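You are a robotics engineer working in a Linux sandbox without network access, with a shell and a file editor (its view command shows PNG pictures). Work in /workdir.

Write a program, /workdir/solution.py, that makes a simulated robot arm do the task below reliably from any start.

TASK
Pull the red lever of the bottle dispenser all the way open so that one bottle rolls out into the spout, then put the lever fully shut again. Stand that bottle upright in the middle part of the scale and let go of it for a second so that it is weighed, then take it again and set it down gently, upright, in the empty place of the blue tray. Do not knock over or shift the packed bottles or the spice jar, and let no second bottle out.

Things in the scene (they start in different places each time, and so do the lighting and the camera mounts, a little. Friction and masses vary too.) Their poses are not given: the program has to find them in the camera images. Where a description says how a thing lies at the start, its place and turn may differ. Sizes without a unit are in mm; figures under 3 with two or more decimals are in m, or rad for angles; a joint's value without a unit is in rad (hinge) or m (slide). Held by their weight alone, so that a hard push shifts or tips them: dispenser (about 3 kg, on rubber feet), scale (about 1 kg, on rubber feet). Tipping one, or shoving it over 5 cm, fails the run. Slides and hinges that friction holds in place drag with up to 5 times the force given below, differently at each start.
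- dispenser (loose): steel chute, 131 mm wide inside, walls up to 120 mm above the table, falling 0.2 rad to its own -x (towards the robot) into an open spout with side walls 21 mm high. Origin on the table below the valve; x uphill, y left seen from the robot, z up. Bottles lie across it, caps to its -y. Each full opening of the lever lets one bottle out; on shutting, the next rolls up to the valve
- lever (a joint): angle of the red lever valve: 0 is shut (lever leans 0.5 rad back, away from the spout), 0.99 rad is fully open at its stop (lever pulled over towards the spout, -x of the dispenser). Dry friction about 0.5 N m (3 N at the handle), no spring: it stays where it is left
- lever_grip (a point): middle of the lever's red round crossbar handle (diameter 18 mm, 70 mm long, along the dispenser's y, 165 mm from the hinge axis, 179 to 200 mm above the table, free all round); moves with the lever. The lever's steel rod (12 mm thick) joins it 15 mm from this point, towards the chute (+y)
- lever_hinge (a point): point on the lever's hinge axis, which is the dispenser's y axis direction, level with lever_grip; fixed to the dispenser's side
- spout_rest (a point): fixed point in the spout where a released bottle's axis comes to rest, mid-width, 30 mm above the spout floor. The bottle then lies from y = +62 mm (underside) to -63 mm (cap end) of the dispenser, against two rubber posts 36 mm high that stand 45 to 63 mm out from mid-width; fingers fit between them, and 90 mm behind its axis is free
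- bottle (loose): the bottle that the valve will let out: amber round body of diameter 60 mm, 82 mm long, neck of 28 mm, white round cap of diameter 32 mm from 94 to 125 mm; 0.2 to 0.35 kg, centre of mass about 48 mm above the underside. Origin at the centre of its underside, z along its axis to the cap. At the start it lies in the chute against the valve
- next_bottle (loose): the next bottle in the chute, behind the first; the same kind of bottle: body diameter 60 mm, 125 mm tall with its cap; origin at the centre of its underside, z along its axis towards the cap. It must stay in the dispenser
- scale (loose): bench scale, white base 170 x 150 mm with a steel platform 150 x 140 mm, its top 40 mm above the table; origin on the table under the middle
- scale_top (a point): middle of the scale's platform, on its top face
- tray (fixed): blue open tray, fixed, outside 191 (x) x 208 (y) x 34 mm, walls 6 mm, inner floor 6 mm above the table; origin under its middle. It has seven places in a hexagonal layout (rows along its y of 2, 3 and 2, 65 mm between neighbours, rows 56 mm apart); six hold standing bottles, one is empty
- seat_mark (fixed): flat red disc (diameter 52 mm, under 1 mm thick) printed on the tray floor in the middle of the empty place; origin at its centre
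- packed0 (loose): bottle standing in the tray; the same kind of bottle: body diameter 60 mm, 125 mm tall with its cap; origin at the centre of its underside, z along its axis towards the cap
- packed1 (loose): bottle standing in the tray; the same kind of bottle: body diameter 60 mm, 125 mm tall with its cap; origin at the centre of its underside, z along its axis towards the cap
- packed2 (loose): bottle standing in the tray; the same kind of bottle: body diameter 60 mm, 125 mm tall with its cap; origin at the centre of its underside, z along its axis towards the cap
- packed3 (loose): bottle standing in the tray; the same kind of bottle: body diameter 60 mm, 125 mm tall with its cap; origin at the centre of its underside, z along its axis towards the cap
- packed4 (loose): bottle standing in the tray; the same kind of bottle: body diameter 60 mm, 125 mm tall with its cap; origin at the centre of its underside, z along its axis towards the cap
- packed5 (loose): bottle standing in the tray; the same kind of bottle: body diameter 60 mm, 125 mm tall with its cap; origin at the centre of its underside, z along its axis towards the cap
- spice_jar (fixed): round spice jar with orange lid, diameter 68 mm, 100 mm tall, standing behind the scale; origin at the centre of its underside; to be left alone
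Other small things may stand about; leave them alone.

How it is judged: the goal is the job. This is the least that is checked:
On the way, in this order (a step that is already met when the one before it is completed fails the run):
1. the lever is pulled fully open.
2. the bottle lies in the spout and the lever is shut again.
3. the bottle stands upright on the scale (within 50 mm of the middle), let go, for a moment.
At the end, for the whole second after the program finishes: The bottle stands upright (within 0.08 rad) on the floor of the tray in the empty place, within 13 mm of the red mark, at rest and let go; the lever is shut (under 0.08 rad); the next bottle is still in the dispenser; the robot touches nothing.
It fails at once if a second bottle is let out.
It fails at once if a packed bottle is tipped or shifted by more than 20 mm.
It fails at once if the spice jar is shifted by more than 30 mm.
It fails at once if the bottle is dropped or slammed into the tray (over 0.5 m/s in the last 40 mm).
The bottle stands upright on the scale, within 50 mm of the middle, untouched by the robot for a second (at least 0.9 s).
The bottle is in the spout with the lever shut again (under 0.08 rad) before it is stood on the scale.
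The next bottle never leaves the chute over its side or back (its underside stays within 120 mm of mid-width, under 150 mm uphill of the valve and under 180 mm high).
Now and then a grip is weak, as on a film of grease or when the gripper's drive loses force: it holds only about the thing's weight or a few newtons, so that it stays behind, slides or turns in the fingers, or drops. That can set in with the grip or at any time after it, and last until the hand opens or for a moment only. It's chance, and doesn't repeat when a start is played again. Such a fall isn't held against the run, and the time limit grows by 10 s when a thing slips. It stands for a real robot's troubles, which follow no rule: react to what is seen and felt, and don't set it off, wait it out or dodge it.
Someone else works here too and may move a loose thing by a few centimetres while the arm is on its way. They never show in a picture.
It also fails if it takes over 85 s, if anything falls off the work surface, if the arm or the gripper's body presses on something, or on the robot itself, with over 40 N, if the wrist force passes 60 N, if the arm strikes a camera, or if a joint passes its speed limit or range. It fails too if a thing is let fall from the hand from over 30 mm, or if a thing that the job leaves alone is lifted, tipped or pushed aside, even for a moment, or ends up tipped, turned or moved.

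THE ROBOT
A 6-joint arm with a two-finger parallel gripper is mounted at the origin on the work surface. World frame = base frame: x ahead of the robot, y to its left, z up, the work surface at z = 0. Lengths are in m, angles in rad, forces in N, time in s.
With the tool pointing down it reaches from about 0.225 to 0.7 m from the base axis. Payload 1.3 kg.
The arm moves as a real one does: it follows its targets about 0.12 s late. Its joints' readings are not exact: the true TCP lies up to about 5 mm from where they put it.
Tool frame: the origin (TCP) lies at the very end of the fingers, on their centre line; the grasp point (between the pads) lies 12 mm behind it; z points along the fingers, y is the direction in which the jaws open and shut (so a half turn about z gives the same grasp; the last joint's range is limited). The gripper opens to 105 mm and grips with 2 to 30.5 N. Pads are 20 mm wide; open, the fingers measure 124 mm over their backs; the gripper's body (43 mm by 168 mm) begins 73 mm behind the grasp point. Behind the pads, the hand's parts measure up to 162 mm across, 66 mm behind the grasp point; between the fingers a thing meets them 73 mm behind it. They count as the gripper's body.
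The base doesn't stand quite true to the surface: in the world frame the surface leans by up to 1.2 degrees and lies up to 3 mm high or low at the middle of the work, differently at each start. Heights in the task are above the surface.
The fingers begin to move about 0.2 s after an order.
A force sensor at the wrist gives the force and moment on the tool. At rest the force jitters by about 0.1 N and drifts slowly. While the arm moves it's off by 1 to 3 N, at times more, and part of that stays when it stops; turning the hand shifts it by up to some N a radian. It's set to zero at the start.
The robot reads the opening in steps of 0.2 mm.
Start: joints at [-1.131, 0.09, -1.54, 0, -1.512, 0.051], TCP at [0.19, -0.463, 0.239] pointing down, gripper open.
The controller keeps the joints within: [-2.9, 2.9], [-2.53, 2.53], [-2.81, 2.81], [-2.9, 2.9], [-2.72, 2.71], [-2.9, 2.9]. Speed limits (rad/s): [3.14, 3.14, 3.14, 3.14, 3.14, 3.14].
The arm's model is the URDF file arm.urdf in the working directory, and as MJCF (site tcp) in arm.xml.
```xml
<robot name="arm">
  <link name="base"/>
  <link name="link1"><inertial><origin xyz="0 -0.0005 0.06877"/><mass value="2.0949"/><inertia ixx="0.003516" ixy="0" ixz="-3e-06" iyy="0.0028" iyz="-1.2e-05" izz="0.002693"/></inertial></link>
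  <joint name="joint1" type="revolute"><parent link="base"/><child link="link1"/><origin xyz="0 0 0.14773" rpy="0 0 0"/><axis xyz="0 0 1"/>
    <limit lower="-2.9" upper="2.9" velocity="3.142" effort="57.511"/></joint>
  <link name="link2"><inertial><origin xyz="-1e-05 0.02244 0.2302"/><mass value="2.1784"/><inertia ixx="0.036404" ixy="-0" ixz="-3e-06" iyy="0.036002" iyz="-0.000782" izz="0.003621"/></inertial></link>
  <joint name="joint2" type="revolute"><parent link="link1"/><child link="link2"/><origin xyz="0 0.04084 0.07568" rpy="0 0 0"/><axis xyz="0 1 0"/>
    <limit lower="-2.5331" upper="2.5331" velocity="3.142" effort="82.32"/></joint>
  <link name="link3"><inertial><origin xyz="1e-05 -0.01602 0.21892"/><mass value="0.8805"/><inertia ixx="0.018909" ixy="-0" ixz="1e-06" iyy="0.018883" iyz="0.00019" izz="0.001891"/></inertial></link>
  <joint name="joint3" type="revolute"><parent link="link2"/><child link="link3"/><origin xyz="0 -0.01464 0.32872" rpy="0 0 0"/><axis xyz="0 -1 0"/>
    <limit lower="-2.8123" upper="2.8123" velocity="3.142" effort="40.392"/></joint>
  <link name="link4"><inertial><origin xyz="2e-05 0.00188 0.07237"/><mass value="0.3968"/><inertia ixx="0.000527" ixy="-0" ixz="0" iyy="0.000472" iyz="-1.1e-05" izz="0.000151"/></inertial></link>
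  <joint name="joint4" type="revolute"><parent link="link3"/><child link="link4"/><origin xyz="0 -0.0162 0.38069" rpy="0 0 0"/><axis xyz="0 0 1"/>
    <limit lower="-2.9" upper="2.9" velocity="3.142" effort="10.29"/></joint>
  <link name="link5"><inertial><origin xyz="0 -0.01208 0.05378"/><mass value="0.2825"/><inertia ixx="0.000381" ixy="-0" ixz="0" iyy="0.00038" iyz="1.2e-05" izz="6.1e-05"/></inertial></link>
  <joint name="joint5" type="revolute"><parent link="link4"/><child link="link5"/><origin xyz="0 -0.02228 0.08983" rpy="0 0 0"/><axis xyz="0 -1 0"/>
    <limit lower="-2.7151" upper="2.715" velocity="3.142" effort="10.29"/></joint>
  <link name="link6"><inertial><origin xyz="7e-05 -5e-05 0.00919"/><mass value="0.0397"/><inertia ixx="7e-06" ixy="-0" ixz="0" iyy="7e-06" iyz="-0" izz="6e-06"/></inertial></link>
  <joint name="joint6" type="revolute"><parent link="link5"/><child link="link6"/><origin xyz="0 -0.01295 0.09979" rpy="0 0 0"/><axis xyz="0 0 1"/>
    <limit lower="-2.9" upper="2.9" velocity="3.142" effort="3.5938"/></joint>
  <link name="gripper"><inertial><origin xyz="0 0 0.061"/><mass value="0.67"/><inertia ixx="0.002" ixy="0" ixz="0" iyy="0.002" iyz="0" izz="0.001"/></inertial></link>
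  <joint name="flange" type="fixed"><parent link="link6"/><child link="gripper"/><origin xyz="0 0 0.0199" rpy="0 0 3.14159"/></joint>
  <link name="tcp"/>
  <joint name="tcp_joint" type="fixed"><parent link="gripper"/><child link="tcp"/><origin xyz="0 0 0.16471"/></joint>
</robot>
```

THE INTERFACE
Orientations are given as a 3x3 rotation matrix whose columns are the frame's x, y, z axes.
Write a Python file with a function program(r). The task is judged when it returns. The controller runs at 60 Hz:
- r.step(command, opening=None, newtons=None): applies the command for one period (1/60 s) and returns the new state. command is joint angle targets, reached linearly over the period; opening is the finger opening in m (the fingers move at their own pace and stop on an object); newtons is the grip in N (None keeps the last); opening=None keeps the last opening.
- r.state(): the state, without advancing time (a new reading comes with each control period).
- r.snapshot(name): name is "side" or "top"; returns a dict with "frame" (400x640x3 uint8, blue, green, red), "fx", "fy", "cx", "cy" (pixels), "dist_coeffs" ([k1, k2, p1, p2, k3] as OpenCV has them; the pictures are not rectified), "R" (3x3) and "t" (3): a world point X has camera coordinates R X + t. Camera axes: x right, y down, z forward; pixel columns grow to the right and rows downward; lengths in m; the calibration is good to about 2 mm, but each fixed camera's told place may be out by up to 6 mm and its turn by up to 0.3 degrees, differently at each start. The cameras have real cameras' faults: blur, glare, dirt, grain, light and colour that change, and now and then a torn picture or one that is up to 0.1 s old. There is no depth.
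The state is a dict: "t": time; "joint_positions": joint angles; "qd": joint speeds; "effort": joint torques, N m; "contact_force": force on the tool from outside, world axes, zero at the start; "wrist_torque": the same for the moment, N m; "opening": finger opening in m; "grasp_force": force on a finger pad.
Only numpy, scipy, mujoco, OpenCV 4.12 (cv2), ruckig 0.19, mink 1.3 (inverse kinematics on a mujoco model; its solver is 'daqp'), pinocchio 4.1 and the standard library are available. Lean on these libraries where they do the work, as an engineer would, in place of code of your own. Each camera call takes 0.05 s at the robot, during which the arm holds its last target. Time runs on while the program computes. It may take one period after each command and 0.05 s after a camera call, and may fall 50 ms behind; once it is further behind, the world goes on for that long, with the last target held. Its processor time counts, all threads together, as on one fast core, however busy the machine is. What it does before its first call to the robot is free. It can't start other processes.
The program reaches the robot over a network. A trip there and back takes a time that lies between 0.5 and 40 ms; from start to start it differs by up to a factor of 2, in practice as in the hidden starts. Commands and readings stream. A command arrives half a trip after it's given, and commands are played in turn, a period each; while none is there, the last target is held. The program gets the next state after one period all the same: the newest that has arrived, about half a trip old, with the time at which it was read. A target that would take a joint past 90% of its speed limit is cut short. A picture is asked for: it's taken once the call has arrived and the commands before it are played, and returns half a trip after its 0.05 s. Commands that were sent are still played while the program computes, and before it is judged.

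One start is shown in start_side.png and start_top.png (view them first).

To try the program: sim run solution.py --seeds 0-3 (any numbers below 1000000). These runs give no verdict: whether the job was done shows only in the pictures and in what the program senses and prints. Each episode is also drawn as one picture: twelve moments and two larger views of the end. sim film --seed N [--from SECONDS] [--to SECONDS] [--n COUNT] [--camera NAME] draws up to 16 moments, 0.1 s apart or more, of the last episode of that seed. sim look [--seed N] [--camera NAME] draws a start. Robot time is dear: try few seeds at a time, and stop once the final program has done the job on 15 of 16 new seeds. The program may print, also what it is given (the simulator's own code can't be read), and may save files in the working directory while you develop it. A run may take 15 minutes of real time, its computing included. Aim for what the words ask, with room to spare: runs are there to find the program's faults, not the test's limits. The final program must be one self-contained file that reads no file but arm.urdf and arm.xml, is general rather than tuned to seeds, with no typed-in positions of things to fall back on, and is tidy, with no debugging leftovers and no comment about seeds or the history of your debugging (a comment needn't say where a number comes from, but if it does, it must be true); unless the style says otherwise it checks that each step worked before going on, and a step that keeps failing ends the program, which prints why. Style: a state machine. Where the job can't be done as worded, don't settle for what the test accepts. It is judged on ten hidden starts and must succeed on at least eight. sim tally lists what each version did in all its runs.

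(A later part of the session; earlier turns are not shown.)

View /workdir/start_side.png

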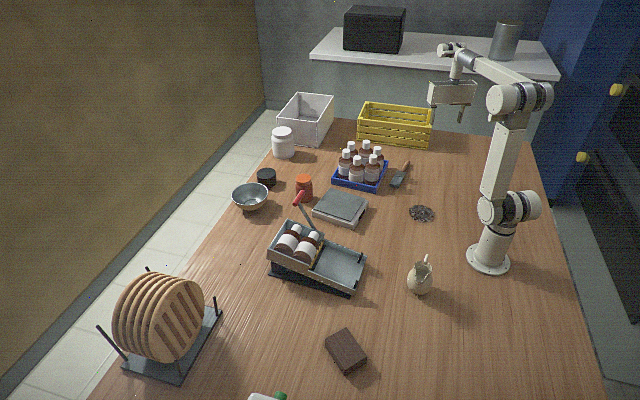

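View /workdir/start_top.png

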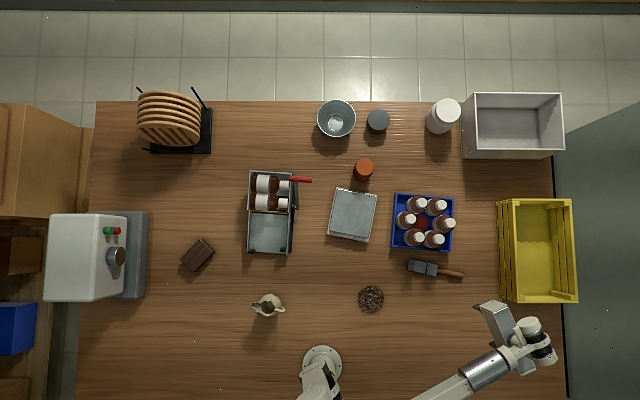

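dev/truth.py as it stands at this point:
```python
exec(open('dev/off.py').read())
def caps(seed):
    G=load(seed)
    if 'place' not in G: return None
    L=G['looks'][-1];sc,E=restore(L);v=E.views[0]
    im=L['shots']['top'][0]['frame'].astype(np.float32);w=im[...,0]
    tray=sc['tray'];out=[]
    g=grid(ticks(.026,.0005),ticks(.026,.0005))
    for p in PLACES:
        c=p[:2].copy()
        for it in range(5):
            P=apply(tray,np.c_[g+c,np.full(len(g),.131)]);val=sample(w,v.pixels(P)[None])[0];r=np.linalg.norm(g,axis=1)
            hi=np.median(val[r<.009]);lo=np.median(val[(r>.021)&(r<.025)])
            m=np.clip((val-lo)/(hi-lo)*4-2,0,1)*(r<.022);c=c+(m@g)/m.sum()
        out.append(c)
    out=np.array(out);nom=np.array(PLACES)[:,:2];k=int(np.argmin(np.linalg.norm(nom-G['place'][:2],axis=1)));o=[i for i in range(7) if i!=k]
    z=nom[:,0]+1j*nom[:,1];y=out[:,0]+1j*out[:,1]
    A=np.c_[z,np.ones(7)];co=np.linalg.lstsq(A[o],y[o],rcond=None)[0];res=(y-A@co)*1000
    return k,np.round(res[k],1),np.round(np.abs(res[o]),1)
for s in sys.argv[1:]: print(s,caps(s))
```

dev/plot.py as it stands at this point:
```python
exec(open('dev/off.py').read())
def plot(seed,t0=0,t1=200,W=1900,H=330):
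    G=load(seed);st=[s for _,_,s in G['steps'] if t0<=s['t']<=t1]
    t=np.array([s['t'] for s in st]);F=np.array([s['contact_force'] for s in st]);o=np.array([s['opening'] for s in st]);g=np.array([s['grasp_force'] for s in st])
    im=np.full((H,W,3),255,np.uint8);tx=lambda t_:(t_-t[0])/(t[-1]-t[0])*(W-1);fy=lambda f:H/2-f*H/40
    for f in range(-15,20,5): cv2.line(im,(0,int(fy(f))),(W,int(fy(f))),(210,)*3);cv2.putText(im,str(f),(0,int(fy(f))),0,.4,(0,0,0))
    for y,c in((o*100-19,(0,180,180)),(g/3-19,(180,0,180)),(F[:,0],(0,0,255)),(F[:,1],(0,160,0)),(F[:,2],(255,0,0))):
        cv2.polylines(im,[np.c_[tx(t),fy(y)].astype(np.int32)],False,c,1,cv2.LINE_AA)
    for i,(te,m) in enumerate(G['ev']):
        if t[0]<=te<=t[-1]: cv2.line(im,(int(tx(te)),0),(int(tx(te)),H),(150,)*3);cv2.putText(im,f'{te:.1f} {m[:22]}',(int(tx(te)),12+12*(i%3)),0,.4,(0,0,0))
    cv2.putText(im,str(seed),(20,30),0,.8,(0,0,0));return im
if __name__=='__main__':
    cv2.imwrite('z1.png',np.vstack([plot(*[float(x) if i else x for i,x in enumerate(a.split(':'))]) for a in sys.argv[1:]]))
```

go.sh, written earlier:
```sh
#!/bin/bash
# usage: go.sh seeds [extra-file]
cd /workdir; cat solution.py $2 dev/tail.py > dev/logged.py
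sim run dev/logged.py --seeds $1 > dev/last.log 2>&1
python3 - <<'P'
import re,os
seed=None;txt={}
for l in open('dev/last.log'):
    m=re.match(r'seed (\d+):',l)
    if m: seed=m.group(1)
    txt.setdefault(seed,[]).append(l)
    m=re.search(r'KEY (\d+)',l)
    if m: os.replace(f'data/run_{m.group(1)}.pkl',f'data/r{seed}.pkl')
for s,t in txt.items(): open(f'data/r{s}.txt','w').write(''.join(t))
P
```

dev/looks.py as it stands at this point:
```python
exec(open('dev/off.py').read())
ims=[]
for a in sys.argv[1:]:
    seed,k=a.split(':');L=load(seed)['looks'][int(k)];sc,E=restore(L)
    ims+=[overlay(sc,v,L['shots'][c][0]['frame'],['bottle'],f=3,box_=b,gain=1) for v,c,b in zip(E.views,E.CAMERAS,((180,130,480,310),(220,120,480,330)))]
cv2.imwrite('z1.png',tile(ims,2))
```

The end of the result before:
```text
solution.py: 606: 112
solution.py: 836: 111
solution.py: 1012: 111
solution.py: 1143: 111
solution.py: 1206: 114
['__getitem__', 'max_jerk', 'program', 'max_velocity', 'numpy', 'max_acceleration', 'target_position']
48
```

```bash
cd /workdir && dev/go.sh 128,131; cat dev/last.log | cut -c1-190; python3 dev/truth.py 128 131; python3 dev/plot.py 128 131
```

```text
seed 128: ran (57.48 s, 3.1 s of it while the program computed)
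  peaks (forces smoothed over 0.04 s; joint_speed as a share of its limit): {'wrist_N': 17.9, 'joint_speed': 0.67}
  printed:
      0.0 s  survey
            look0 [-4.1  1.1] [ 2.8 -2.2]
              track dispenser True [499.9 205.4   3.8] -0.094 0.04s
              track tray True [ 482.6 -385.8   -0.6] -0.269 0.04s
              track scale True [563.2 -40.1   1.2] -0.079 0.03s
      0.1 s  reach_lever
            look1 [0.2 0.6] [ 2.4 -3.2]
              track dispenser True [501.  201.2   0.6] -0.094 0.13s
              lever 0.003
            look2 [1.  0.9] [ 1.4 -3. ]
              track dispenser True [501.  201.2  -0.6] -0.094 0.11s
              lever -0.003
      6.7 s  open_lever
            look3 [0.7 0.9] [ 1.1 -2.6]
              track dispenser True [500.6 200.5  -1.2] -0.089 0.11s
              lever 0.978
     10.6 s  await_bottle
              bottle_near 0.83 [377.2 273.8  52.2] [-0.089 -0.996  0.   ] was [378.3 275.1  52.1] 0.08s
     10.6 s  shut_lever
            look4 [1.8 0.7] [ 1.1 -3.4]
              track dispenser True [501.8 200.5  -0.6] -0.094 0.12s
              lever -0.013
     16.4 s  pick_bottle
              plan 0.22s ((0.06, 0.08399999999999999, 0.0), array([ 0.11,  0.61, -0.78]), array([ 0.06, -0.27, -2.26,  0.75, -1.1 ,  1.36]))
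            look5 [0.5 0.7] [ 0.7 -3.2]
              bottle_near 0.82 [377.2 273.4  52.6] [-0.083 -0.997  0.   ] was [377.2 273.8  52.2] 0.15s
            look6 [1.3 1.4] [ 1.5 -2.9]
              bottle_near 0.77 [376.9 273.8  52.6] [-0.083 -0.997  0.   ] was [377.2 273.4  52.6] 0.10s
     21.0 s  lift_bottle
     21.9 s  stand_on_scale
              plan 0.06s ((0.059594, 0.095, 0), array([ 0.36,  0.7 , -0.62]), array([-0.44,  0.33, -1.68,  0.96, -1.27, -1.91]))
            look7 [-0.5  3.2] [ 2.  -3.6]
              bottle_in_hand 0.81 [562.9 -39.9  81.9] [-0.001  0.001  1.   ] was [563.2 -39.3  82.7] 0.12s
              track scale True [562.1 -40.9   3.1] -0.097 0.11s
     28.5 s  weigh
            look8 [-1.2  3.7] [ 2.7 -2.6]
              bottle_near 0.81 [562.  -40.2  38.9] [0. 0. 1.] was [562.7 -40.6  38.6] 0.07s
              track scale True [561.4 -41.6   1.9] -0.088 0.11s
     29.7 s  pick_bottle
              plan 0.04s ((0.032, 0.092, 0.0), array([ 0.18,  0.44, -0.88]), array([-0.34,  0.22, -1.5 ,  0.51, -1.42, -1.59]))
            look9 [-0.2  2.2] [ 2.6 -1.6]
              bottle_near 0.78 [562.7 -41.4  36.7] [0. 0. 1.] was [562.  -40.2  38.9] 0.07s
            look10 [0.1 2. ] [ 2.3 -2.1]
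              bottle_near 0.70 [562.7 -41.   37.1] [0. 0. 1.] was [562.7 -41.4  36.7] 0.06s
     33.7 s  lift_bottle
     34.2 s  the lift was disturbed
     34.2 s  check_grip
            look11 [0.1 1.6] [ 2.2 -2.6]
     34.5 s  the bottle has left the hand
     34.5 s  find_bottle
            look12 [-0.1  1.5] [ 1.8 -2.4]
              bottle_near 0.80 [562.3 -40.6  37.1] [0. 0. 1.] was [562.5 -41.   98.3] 0.04s
              bottle_near 0.27 [ 443.7 -344.7    2. ] [0. 0. 1.] was [562.5 -41.   98.3] 0.10s
              find_bottle 0.80 [562.3 -40.6  37.1] [0. 0. 1.] was [562.5 -41.   98.3] 0.14s
     36.6 s  pick_bottle
              plan 0.02s ((0.032, 0.092, 0.0), array([ 0.18,  0.44, -0.88]), array([-0.34,  0.22, -1.5 ,  0.51, -1.41, -1.59]))
            look13 [0.3 1.5] [ 2.8 -2.1]
              bottle_near 0.78 [561.6 -40.6  37.1] [0. 0. 1.] was [562.3 -40.6  37.1] 0.06s
            look14 [0.6 2. ] [ 1.9 -2.9]
              bottle_near 0.72 [562.  -41.   37.4] [0. 0. 1.] was [561.6 -40.6  37.1] 0.05s
     40.9 s  lift_bottle
     42.0 s  pack_bottle
              plan 0.02s ((0.03154, 0.048, 0), array([ 0.42,  0.24, -0.88]), array([-0.85,  0.15, -1.47,  0.49, -1.43, -1.42]))
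            look15 [-2.2  2.6] [ 2.2 -2.2]
              bottle_in_hand 0.70 [ 437.4 -339.3  160.5] [-0.     0.001  1.   ] was [ 437.2 -339.4  160.7] 0.13s
              track tray True [ 482.6 -388.4   -3.1] -0.273 0.09s
            look16 [-2.4  2.2] [ 2.5 -1.6]
              bottle_in_hand 0.71 [ 437.  -343.   107.7] [-0.  0.  1.] was [ 437.8 -342.5  107.9] 0.08s
              track tray True [ 482.6 -388.4   -4.4] -0.273 0.06s
     51.9 s  verify
            look17 [-3.1  2.4] [ 2.5 -1.3]
              bottle_near 0.75 [ 438.8 -341.5    3.4] [0. 0. 1.] was [ 438.8 -342.6    2.3] 0.05s
              track tray True [ 483.  -388.4   -3.8] -0.264 0.06s
              track dispenser True [499.1 205.    1.9] -0.089 0.07s
              lever -0.012
     52.1 s  done: the bottle stands 1.8 mm from the mark, the lever is at -0.012 rad
       place [-0.0563  0.0325  0.006 ] offset [1.4 1.2 1.2]
            look18 [-0.3 -1. ] [ 0.4 -2.9]
    KEY 2769228
seed 131: ran (57.89 s, 2.85 s of it while the program computed)
  peaks (forces smoothed over 0.04 s; joint_speed as a share of its limit): {'wrist_N': 18.49, 'joint_speed': 0.67}
  printed:
      0.0 s  survey
            look0 [-2.3 -2.2] [-5.2  2.4]
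              track dispenser True [444.  304.8  -6.9] -0.098 0.04s
              track tray True [ 480.4 -200.9   -1.9] -0.086 0.06s
              track scale True [545.6  70.5  -6.2] -0.175 0.04s
      0.1 s  reach_lever
            look1 [-0.9 -3.4] [-4.6  0.5]
              track dispenser True [443.6 305.5  -1.9] -0.098 0.11s
              lever 0.019
            look2 [-0.5 -4. ] [-3.3 -0.1]
              track dispenser True [442.9 305.5  -1.2] -0.094 0.10s
              lever 0.015
      7.0 s  open_lever
            look3 [-1.3 -3. ] [-3.5  0.9]
              track dispenser True [442.1 306.6  -1.2] -0.085 0.11s
              lever 0.987
     10.9 s  await_bottle
              bottle_near 0.87 [319.4 377.   48.8] [-0.11  -0.994  0.   ] was [320.2 379.3  51.5] 0.07s
     10.9 s  shut_lever
            look4 [-0.5 -4.1] [-4.2 -0.2]
              track dispenser True [444.  306.2  -1.9] -0.085 0.13s
              lever 0.000
     16.7 s  pick_bottle
              plan 0.10s ((0.06, 0.08399999999999999, 0.0), array([ 0.22,  0.6 , -0.77]), array([ 0.51, -0.56, -2.48,  0.64, -0.76, -1.39]))
            look5 [-0.  -3.8] [-3.4 -2.3]
              bottle_near 0.87 [319.8 374.1  50.7] [-0.091 -0.996  0.   ] was [319.4 377.   48.8] 0.11s
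            look6 [ 0.5 -3.2] [-3.9 -1.6]
              bottle_near 0.81 [319.5 374.1  49.6] [-0.085 -0.996  0.   ] was [319.8 374.1  50.7] 0.09s
     21.4 s  lift_bottle
     22.1 s  stand_on_scale
              plan 0.06s ((0.059594, 0.095, 0), array([ 0.14,  0.77, -0.62]), array([-0.25,  0.37, -1.66,  0.93, -1.35,  1.16]))
            look7 [-0.3 -3.2] [-3. -1.]
              bottle_in_hand 0.88 [545.7  68.3  73.8] [-0.003  0.001  1.   ] was [546.1  70.7  75.1] 0.09s
              track scale True [546.   70.5  -0.6] -0.171 0.08s
     29.1 s  weigh
            look8 [-0.4 -2.8] [-3.4 -0.6]
              bottle_near 0.88 [548.3  72.6  40. ] [0. 0. 1.] was [546.4  71.1  39.6] 0.08s
              track scale True [546.   68.6  -3.1] -0.179 0.10s
     30.3 s  pick_bottle
              plan 0.03s ((0.032, 0.092, 0.0), array([ 0.12,  0.46, -0.88]), array([-0.14,  0.15, -1.57,  0.51, -1.38,  1.61]))
            look9 [-0.9 -2.4] [-2.8 -1.1]
              bottle_near 0.86 [547.9  71.5  40. ] [0. 0. 1.] was [548.3  72.6  40. ] 0.08s
            look10 [-0.9 -3.6] [-2.8 -0.1]
              bottle_near 0.82 [547.9  71.5  38.5] [0. 0. 1.] was [547.9  71.5  40. ] 0.04s
     34.4 s  lift_bottle
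     34.8 s  the lift was disturbed
     34.8 s  check_grip
            look11 [-0.8 -3.4] [-2.6  1. ]
     35.2 s  the bottle has left the hand
     35.2 s  find_bottle
            look12 [-0.9 -2.9] [-3.   1.1]
              bottle_near 0.84 [548.3  73.7  37.4] [0. 0. 1.] was [547.6  71.5  96.6] 0.06s
              bottle_near 0.49 [ 485.8 -135.6   -4.7] [0.184 0.282 0.942] was [547.6  71.5  96.6] 0.12s
              find_bottle 0.84 [548.3  73.7  37.4] [0. 0. 1.] was [547.6  71.5  96.6] 0.19s
     37.4 s  pick_bottle
              plan 0.04s ((0.032, 0.092, 0.0), array([ 0.12,  0.46, -0.88]), array([-0.13,  0.15, -1.58,  0.51, -1.37,  1.61]))
            look13 [-0.7 -4. ] [-3.2 -1. ]
              bottle_near 0.86 [548.3  73.   39.6] [0. 0. 1.] was [548.3  73.7  37.4] 0.06s
            look14 [-0.2 -3.7] [-3.  -0.1]
              bottle_near 0.82 [548.3  72.6  38.1] [0. 0. 1.] was [548.3  73.   39.6] 0.06s
     41.8 s  lift_bottle
     42.9 s  pack_bottle
              plan 0.03s ((0.03154, 0.048, 0), array([ 0.27,  0.39, -0.88]), array([-0.49,  0.03, -1.6 ,  0.5 , -1.47,  1.65]))
            look15 [-0.7 -3.4] [-3.2 -0.2]
              bottle_in_hand 0.81 [ 486.4 -135.8  159.9] [-0.001  0.001  1.   ] was [ 486.3 -136.   159.5] 0.11s
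              track tray True [ 479.6 -203.1   -0.6] -0.081 0.09s
            look16 [-0.9 -3. ] [-2.5 -0.2]
              bottle_in_hand 0.84 [ 484.7 -139.5  110.3] [-0.  0.  1.] was [ 484.9 -139.2  110.4] 0.13s
              track tray True [ 479.6 -203.1   -1.2] -0.09 0.08s
     52.5 s  verify
            look17 [-0.9 -3.3] [-3.4  0.3]
              bottle_near 0.86 [ 486.8 -138.5    4.7] [0. 0. 1.] was [ 486.4 -139.2    5. ] 0.05s
              track tray True [ 480. -202.    0.] -0.081 0.06s
              track dispenser True [442.9 305.9  -1.9] -0.089 0.07s
              lever -0.007
     52.7 s  done: the bottle stands 2.0 mm from the mark, the lever is at -0.007 rad
       place [0.    0.065 0.006] offset [ 1.6 -1.1 -1.3]
            look18 [-1.1 -4.5] [-3.9 -0.6]
    KEY 8161900
seed 128 drawn, picture: /workdir/pics/film_66_128.png
seed 131 drawn, picture: /workdir/pics/film_66_131.png
2 run
128 (1, np.complex128(2.9-0.7j), array([0.2, 0.5, 0.2, 0.1, 0.4, 0.2]))
131 (4, np.complex128(1.9-1.3j), array([0.2, 0.1, 0.3, 0.4, 0.2, 0.2]))
```

```bash
cd /workdir && cat > dev/t18.py <<'E'
import pickle,numpy as np,sys
np.set_printoptions(suppress=True,linewidth=200)
for seed in (128,131):
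    L=pickle.load(open(f'data/r{seed}.pkl','rb'))
    for t0 in [t for t,m in L['ev'] if m=='lift_bottle'][1:]:
        print(seed,t0)
        for q,k,s in [x for x in L['steps'] if t0-.9<x[2]['t']<t0+.75][::4]:
            print(f"  {s['t']:.2f} op {s['opening']*1000:.1f} gf {s['grasp_force']:.1f}",np.round(s['contact_force'],1))
E
python3 dev/t18.py
```

View /workdir/z1.png

```text
128 33.7333
  33.08 op 92.0 gf 0.0 [-1.9 -2.4 -0.6]
  33.15 op 92.0 gf 0.0 [-1.8 -2.4 -0.6]
  33.22 op 92.0 gf 0.0 [-2.1 -2.4 -0.6]
  33.28 op 92.0 gf 0.0 [-1.8 -2.5 -0.7]
  33.35 op 85.7 gf 0.0 [-1.8 -2.5 -0.6]
  33.42 op 72.7 gf 0.0 [-1.9 -2.4 -0.5]
  33.48 op 58.1 gf 0.0 [-1.9 -2.4 -0.5]
  33.55 op 43.0 gf 0.0 [-1.9 -2.5 -0.7]
  33.62 op 31.5 gf 29.9 [-2.3 -2.6  0.3]
  33.68 op 31.5 gf 29.9 [-2.1 -2.6  0.4]
  33.75 op 31.5 gf 29.9 [-2.3 -2.5  0.3]
  33.82 op 31.9 gf 9.9 [-2.  -2.1  0.1]
  33.88 op 31.9 gf 8.9 [-2.  -2.3  0.2]
  33.95 op 31.7 gf 8.8 [-1.8 -2.2  0.1]
  34.02 op 31.7 gf 8.8 [-2.4 -2.5 -1.7]
  34.08 op 31.7 gf 8.8 [-2.5 -1.6 -1.2]
  34.15 op 31.5 gf 8.8 [-2.6 -1.5 -1. ]
  34.22 op 15.3 gf 0.0 [-2.9 -2.5 -0.2]
  34.28 op 3.8 gf 0.0 [-2.4 -3.3  0.3]
  34.35 op 1.0 gf 0.0 [-1.5 -3.2  0.3]
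  34.42 op 0.5 gf 0.0 [-1.5 -2.5 -0.4]
128 40.9
  40.25 op 92.0 gf 0.0 [-1.9 -2.4 -0.6]
  40.32 op 92.0 gf 0.0 [-2.  -2.3 -0.7]
  40.38 op 92.0 gf 0.0 [-2.  -2.2 -0.5]
  40.45 op 92.0 gf 0.0 [-2.1 -2.4 -0.5]
  40.52 op 85.7 gf 0.0 [-2.1 -2.4 -0.7]
  40.58 op 72.7 gf 0.0 [-2.  -2.3 -0.6]
  40.65 op 58.1 gf 0.0 [-2.1 -2.3 -0.6]
  40.72 op 43.0 gf 0.0 [-2.1 -2.3 -0.5]
  40.78 op 31.5 gf 29.9 [-2.3 -2.3 -0.7]
  40.85 op 31.5 gf 29.9 [-1.8 -2.4 -0.1]
  40.92 op 31.5 gf 29.9 [-1.8 -2.5  0.1]
  40.98 op 31.5 gf 29.9 [-1.7 -2.4 -0.1]
  41.05 op 31.5 gf 29.9 [-1.9 -2.4 -0.2]
  41.12 op 31.5 gf 29.8 [-0.9 -2.9 -0.9]
  41.18 op 31.5 gf 29.8 [-2.5 -2.3 -4.8]
  41.25 op 31.5 gf 29.8 [-2.7 -1.8 -5.6]
  41.32 op 31.5 gf 29.8 [-2.3 -3.6 -3.3]
  41.38 op 31.5 gf 29.8 [-2.1 -2.7 -4.8]
  41.45 op 31.5 gf 29.8 [-2.3 -2.9 -4.8]
  41.52 op 31.5 gf 29.8 [-2.5 -1.8 -3.7]
  41.58 op 31.5 gf 29.8 [-3.  -1.2 -3.9]
131 34.3583
  33.71 op 92.0 gf 0.0 [-1.8 -0.5 -1.4]
  33.77 op 92.0 gf 0.0 [-1.8 -0.4 -1.5]
  33.84 op 92.0 gf 0.0 [-1.8 -0.5 -1.3]
  33.91 op 92.0 gf 0.0 [-1.8 -0.4 -1.4]
  33.98 op 87.0 gf 0.0 [-1.9 -0.4 -1.5]
  34.04 op 74.5 gf 0.0 [-1.7 -0.3 -1.5]
  34.11 op 59.9 gf 0.0 [-1.8 -0.3 -1.5]
  34.17 op 44.8 gf 0.0 [-1.9 -0.3 -1.6]
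  34.24 op 31.5 gf 29.9 [ 0.5 -0.9 -3.5]
  34.31 op 31.5 gf 29.9 [-1.7 -0.1 -1.5]
  34.38 op 31.5 gf 29.9 [-1.8 -0.2 -1.8]
  34.44 op 31.7 gf 11.5 [-1.8 -0.6 -1.2]
  34.51 op 31.9 gf 8.1 [-1.9 -0.1 -0.9]
  34.58 op 31.9 gf 7.9 [-0.4 -0.7 -0.7]
  34.64 op 31.9 gf 7.9 [-1.5 -0.5 -2.7]
  34.71 op 31.7 gf 7.9 [-2.1 -0.4 -2.7]
  34.77 op 31.5 gf 7.9 [-0.9 -1.3 -2. ]
  34.84 op 13.1 gf 0.0 [-1.2 -0.7 -0.3]
  34.91 op 3.2 gf 0.0 [-2.   1.  -0.9]
  34.98 op 0.8 gf 0.0 [-0.8 -1.1 -1.1]
  35.04 op 0.5 gf 0.0 [-1.5 -0.4 -1.2]
131 41.8417
  41.19 op 92.0 gf 0.0 [-1.7 -0.2 -1.2]
  41.26 op 92.0 gf 0.0 [-1.6 -0.2 -1.2]
  41.33 op 92.0 gf 0.0 [-1.5 -0.2 -1.3]
  41.39 op 92.0 gf 0.0 [-1.4 -0.3 -1.1]
  41.46 op 87.0 gf 0.0 [-1.6 -0.1 -1.1]
  41.52 op 74.5 gf 0.0 [-1.8 -0.2 -1.4]
  41.59 op 59.9 gf 0.0 [-1.6 -0.2 -1.3]
  41.66 op 44.8 gf 0.0 [-1.5 -0.2 -1.4]
  41.73 op 31.5 gf 29.9 [ 0.6 -0.6 -4.2]
  41.79 op 31.5 gf 29.8 [-1.7 -0.3 -1.5]
  41.86 op 31.5 gf 29.8 [-1.5 -0.3 -1.6]
  41.92 op 31.5 gf 29.8 [-1.6 -0.2 -1.8]
  41.99 op 31.5 gf 29.8 [-1.6 -0.3 -1.9]
  42.06 op 31.5 gf 29.8 [-0.9 -0.7 -1.6]
  42.12 op 31.5 gf 29.8 [-1.6 -0.5 -4.9]
  42.19 op 31.5 gf 29.8 [-2.1 -0.5 -4.7]
  42.26 op 31.5 gf 29.8 [-1.9 -0.9 -4.1]
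  42.33 op 31.5 gf 29.8 [-1.  -0.1 -2. ]
  42.39 op 31.5 gf 29.8 [-2.5 -0.3 -3.3]
  42.46 op 31.5 gf 29.8 [-2.4 -0.6 -3.3]
  42.52 op 31.5 gf 29.8 [-1.8 -1.  -3.6]
```

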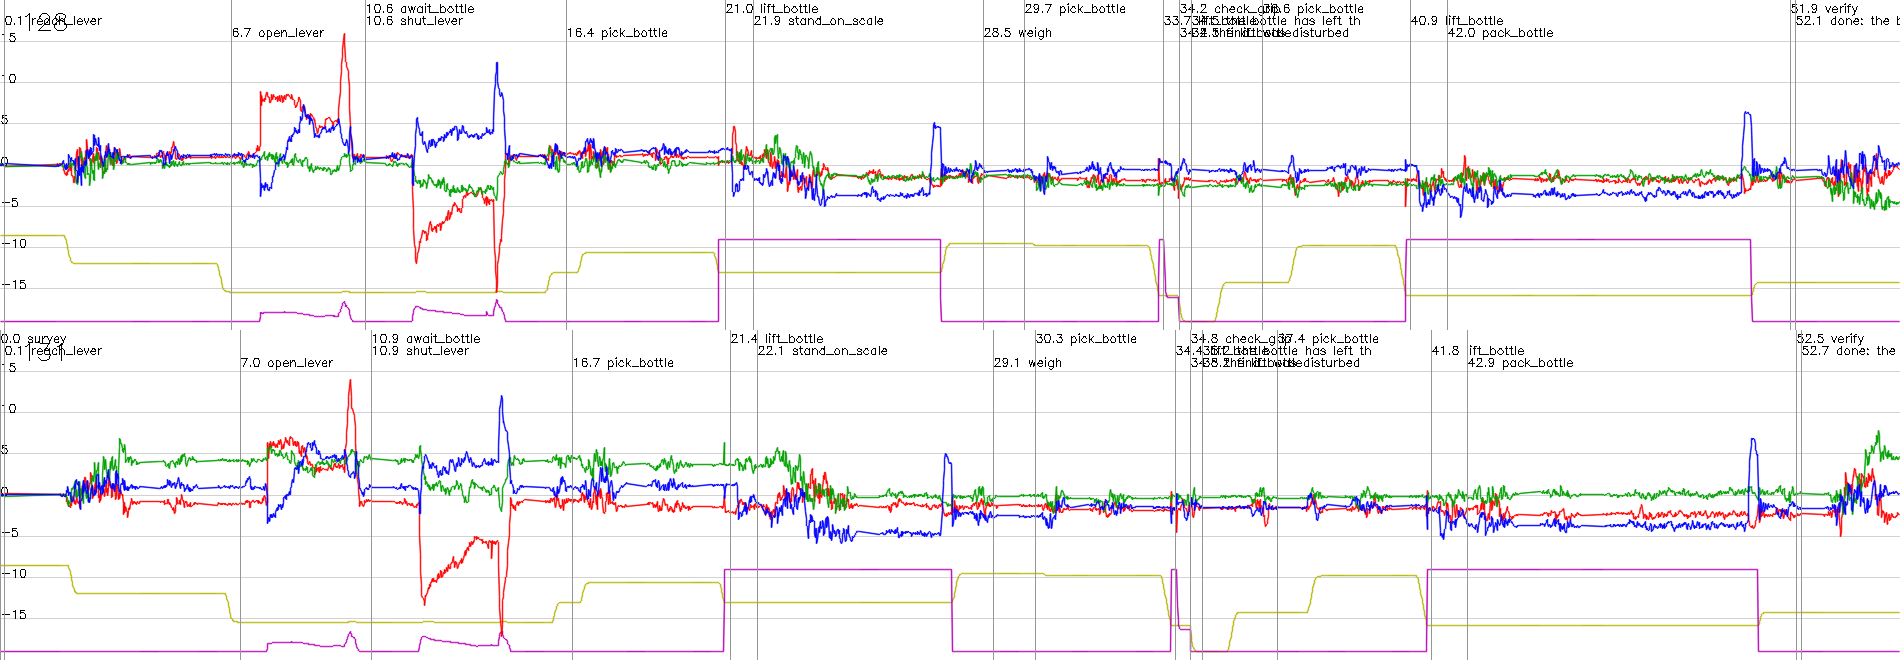

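View /workdir/pics/film_66_131.png

```bash
cd /workdir && cat > /tmp/e.py <<'E'
exec(open('dev/ed.py').read())
for i,l in enumerate(s.split('\n')):
    if len(l)>110: print(i+1,l)
E
python3 /tmp/e.py
```

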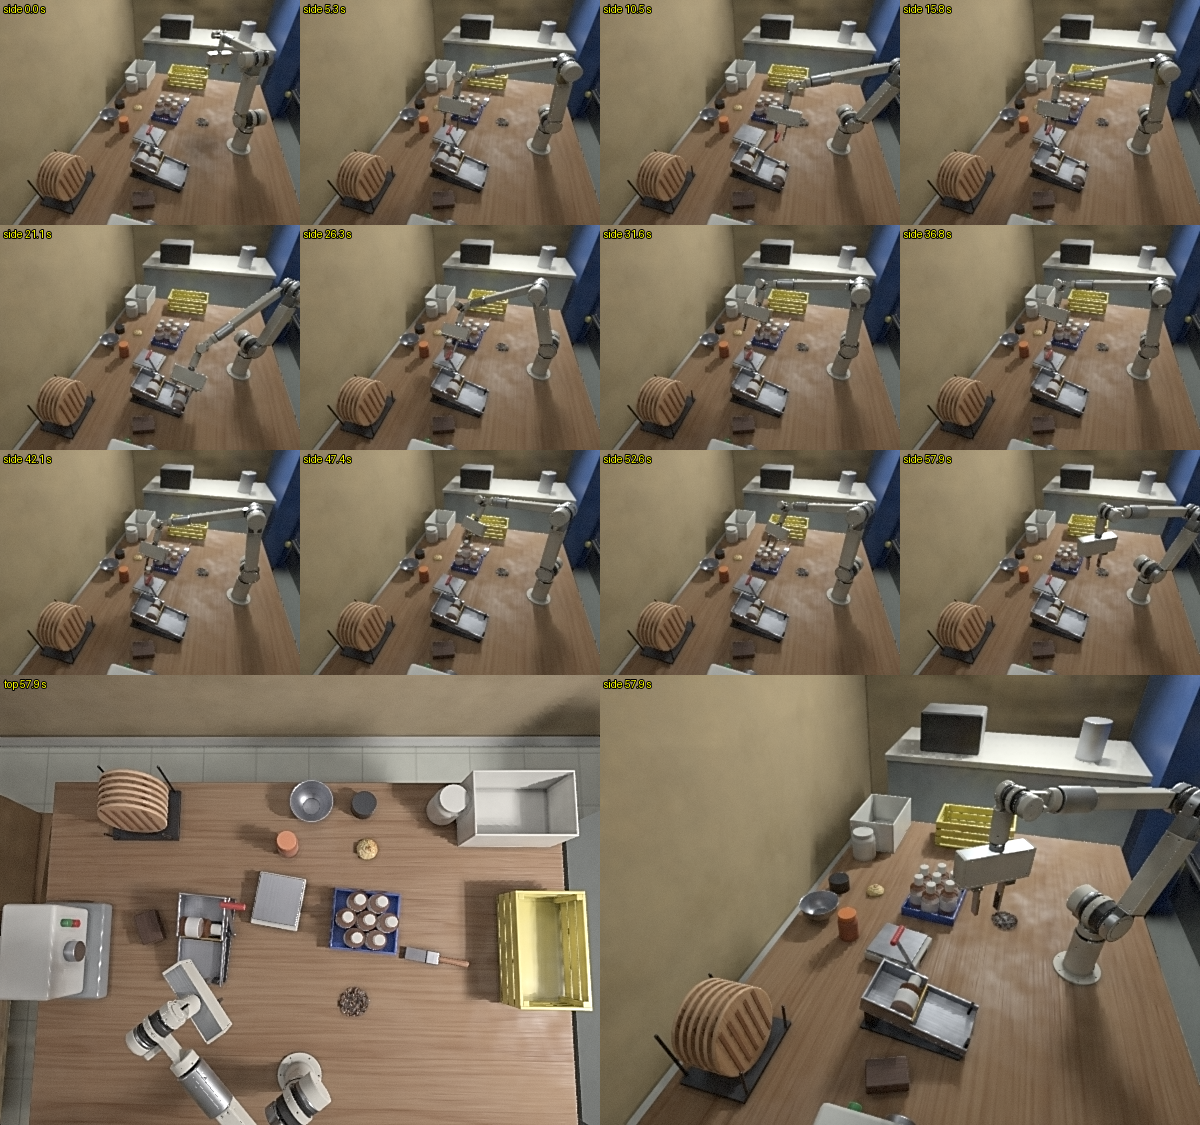

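```text
606         """Fits the bottle near pose T. Each explanation, a list of freedoms, must clearly beat those before."""
836         return self.follow(path, speed, 0.25, lambda force: -force @ way > limit or np.linalg.norm(force) > 25)
1012         self.scene.put("table", pose(np.mean([self.scene[name][2, 3] for name in ("dispenser", "scale")]) * Z))
1143             gap = 0 if descent is None else arm.clearance(descent[::-1], hold.opening, 0.01, with_bottle=False)
1206         """Brings the held bottle `height` above `target`; returns whether it arrived, None if there is no way."""
```

```bash
cd /workdir && cat > /tmp/e.py <<'E'
exec(open('dev/ed.py').read())
rep('"""Fits the bottle near pose T. Each explanation, a list of freedoms, must clearly beat those before."""','"""Fits the bottle near pose T. Each explanation, a list of freedoms, must clearly beat the last."""'.replace('the last','its elders') if False else '''"""Fits the bottle near pose T and returns the score.

        Each explanation, a list of freedoms, counts only if it clearly beats those before it.
        """''')
rep('''        return self.follow(path, speed, 0.25, lambda force: -force @ way > limit or np.linalg.norm(force) > 25)''','''        return self.follow(path, speed, 0.25,
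                           lambda force: -force @ way > limit or np.linalg.norm(force) > 25)''')
rep('''        self.scene.put("table", pose(np.mean([self.scene[name][2, 3] for name in ("dispenser", "scale")]) * Z))''','''        level = np.mean([self.scene[name][2, 3] for name in ("dispenser", "scale")])
        self.scene.put("table", pose(level * Z))''')
rep('''            gap = 0 if descent is None else arm.clearance(descent[::-1], hold.opening, 0.01, with_bottle=False)
''','''            if descent is None:
                continue
            gap = arm.clearance(descent[::-1], hold.opening, 0.01, with_bottle=False)
''')
rep('''        """Brings the held bottle `height` above `target`; returns whether it arrived, None if there is no way."""''','''        """Brings the held bottle `height` above `target`.

        Returns whether it arrived, or None if there is no way.
        """''')
save()
E
python3 /tmp/e.py
cat > dev/t19.py <<'E'
exec(open('dev/off.py').read())
from multiprocessing import Pool
def one(seed):
    rng=np.random.default_rng(seed);D=load(seed);out=[]
    for k,what in((1,'d'),(2,'d'),(5,'b'),(7,'s'),(9,'b')):
        L=D['looks'][k];errs=[]
        for n in range(6):
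            sc,E=restore(L);a=rng.uniform(0,6.3);r=rng.uniform(.025,.05)
            names={'d':['dispenser','lever','next_bottle','bottle'],'b':['bottle'],'s':['scale']}[what];T0=sc[names[0]]
            M=pose(T0[:3,3]+r*np.array([np.cos(a),np.sin(a),0]),rng.uniform(-.15,.15)*Z)@pose(-T0[:3,3])
            sc.move(names,M)
            ok=E.bottle_near(sc['bottle'],.05)>.5 if what=='b' else E.track(names,.06)
            errs.append(f"{displacement(T0,sc[names[0]])*1000:.0f}"+('' if ok else '!'))
        out.append(f'{what}{k}:'+','.join(errs))
    return f'{seed} '+'  '.join(out)
for t in Pool(4).map(one,[128,131,1,4,5,6,7,10,11,12]): print(t)
E
OMP_NUM_THREADS=1 OPENBLAS_NUM_THREADS=1 python3 dev/t19.py
```

```text
128 d1:1,1,0,1,0,1  d2:1,0,0,1,1,1  b5:0,0,0,0,0,0  s7:2,1,1,1,3,1  b9:0,0,0,0,1,0
131 d1:1,1,1,1,4,4  d2:1,4,0,1,0,1  b5:0,0,0,0,0,0  s7:3,1,1,2,1,1  b9:0,0,0,0,0,1
1 d1:1,1,1,0,1,1  d2:1,1,0,1,0,1  b5:2,2,2,2,2,2  s7:1,0,2,1,1,0  b9:0,0,0,0,0,0
4 d1:1,2,1,1,1,1  d2:1,1,1,1,1,1  b5:1,1,1,1,0,1  s7:1,2,2,1,1,1  b9:0,0,0,0,0,0
5 d1:1,1,1,1,0,1  d2:1,2,3,1,2,2  b5:1,0,1,1,1,1  s7:1,3,2,3,3,0  b9:0,0,0,0,0,1
6 d1:1,1,1,1,1,1  d2:2,3,3,2,2,2  b5:1,0,1,0,0,1  s7:2,2,2,1,2,0  b9:0,0,0,0,0,0
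7 d1:1,3,1,1,0,2  d2:2,2,2,2,1,1  b5:1,2,2,1,1,1  s7:1,2,2,3,3,1  b9:1,0,0,0,0,0
10 d1:0,1,0,1,1,0  d2:1,0,1,1,1,2  b5:1,1,1,1,1,1  s7:0,0,2,0,2,1  b9:1,0,1,0,0,1
11 d1:1,2,1,1,1,1  d2:2,1,0,1,1,1  b5:2,2,2,2,1,2  s7:0,0,1,4,1,1  b9:0,1,0,0,0,1
12 d1:0,1,1,1,1,1  d2:1,2,1,1,1,1  b5:1,1,1,1,1,1  s7:1,2,2,0,1,1  b9:1,1,1,1,0,0
```

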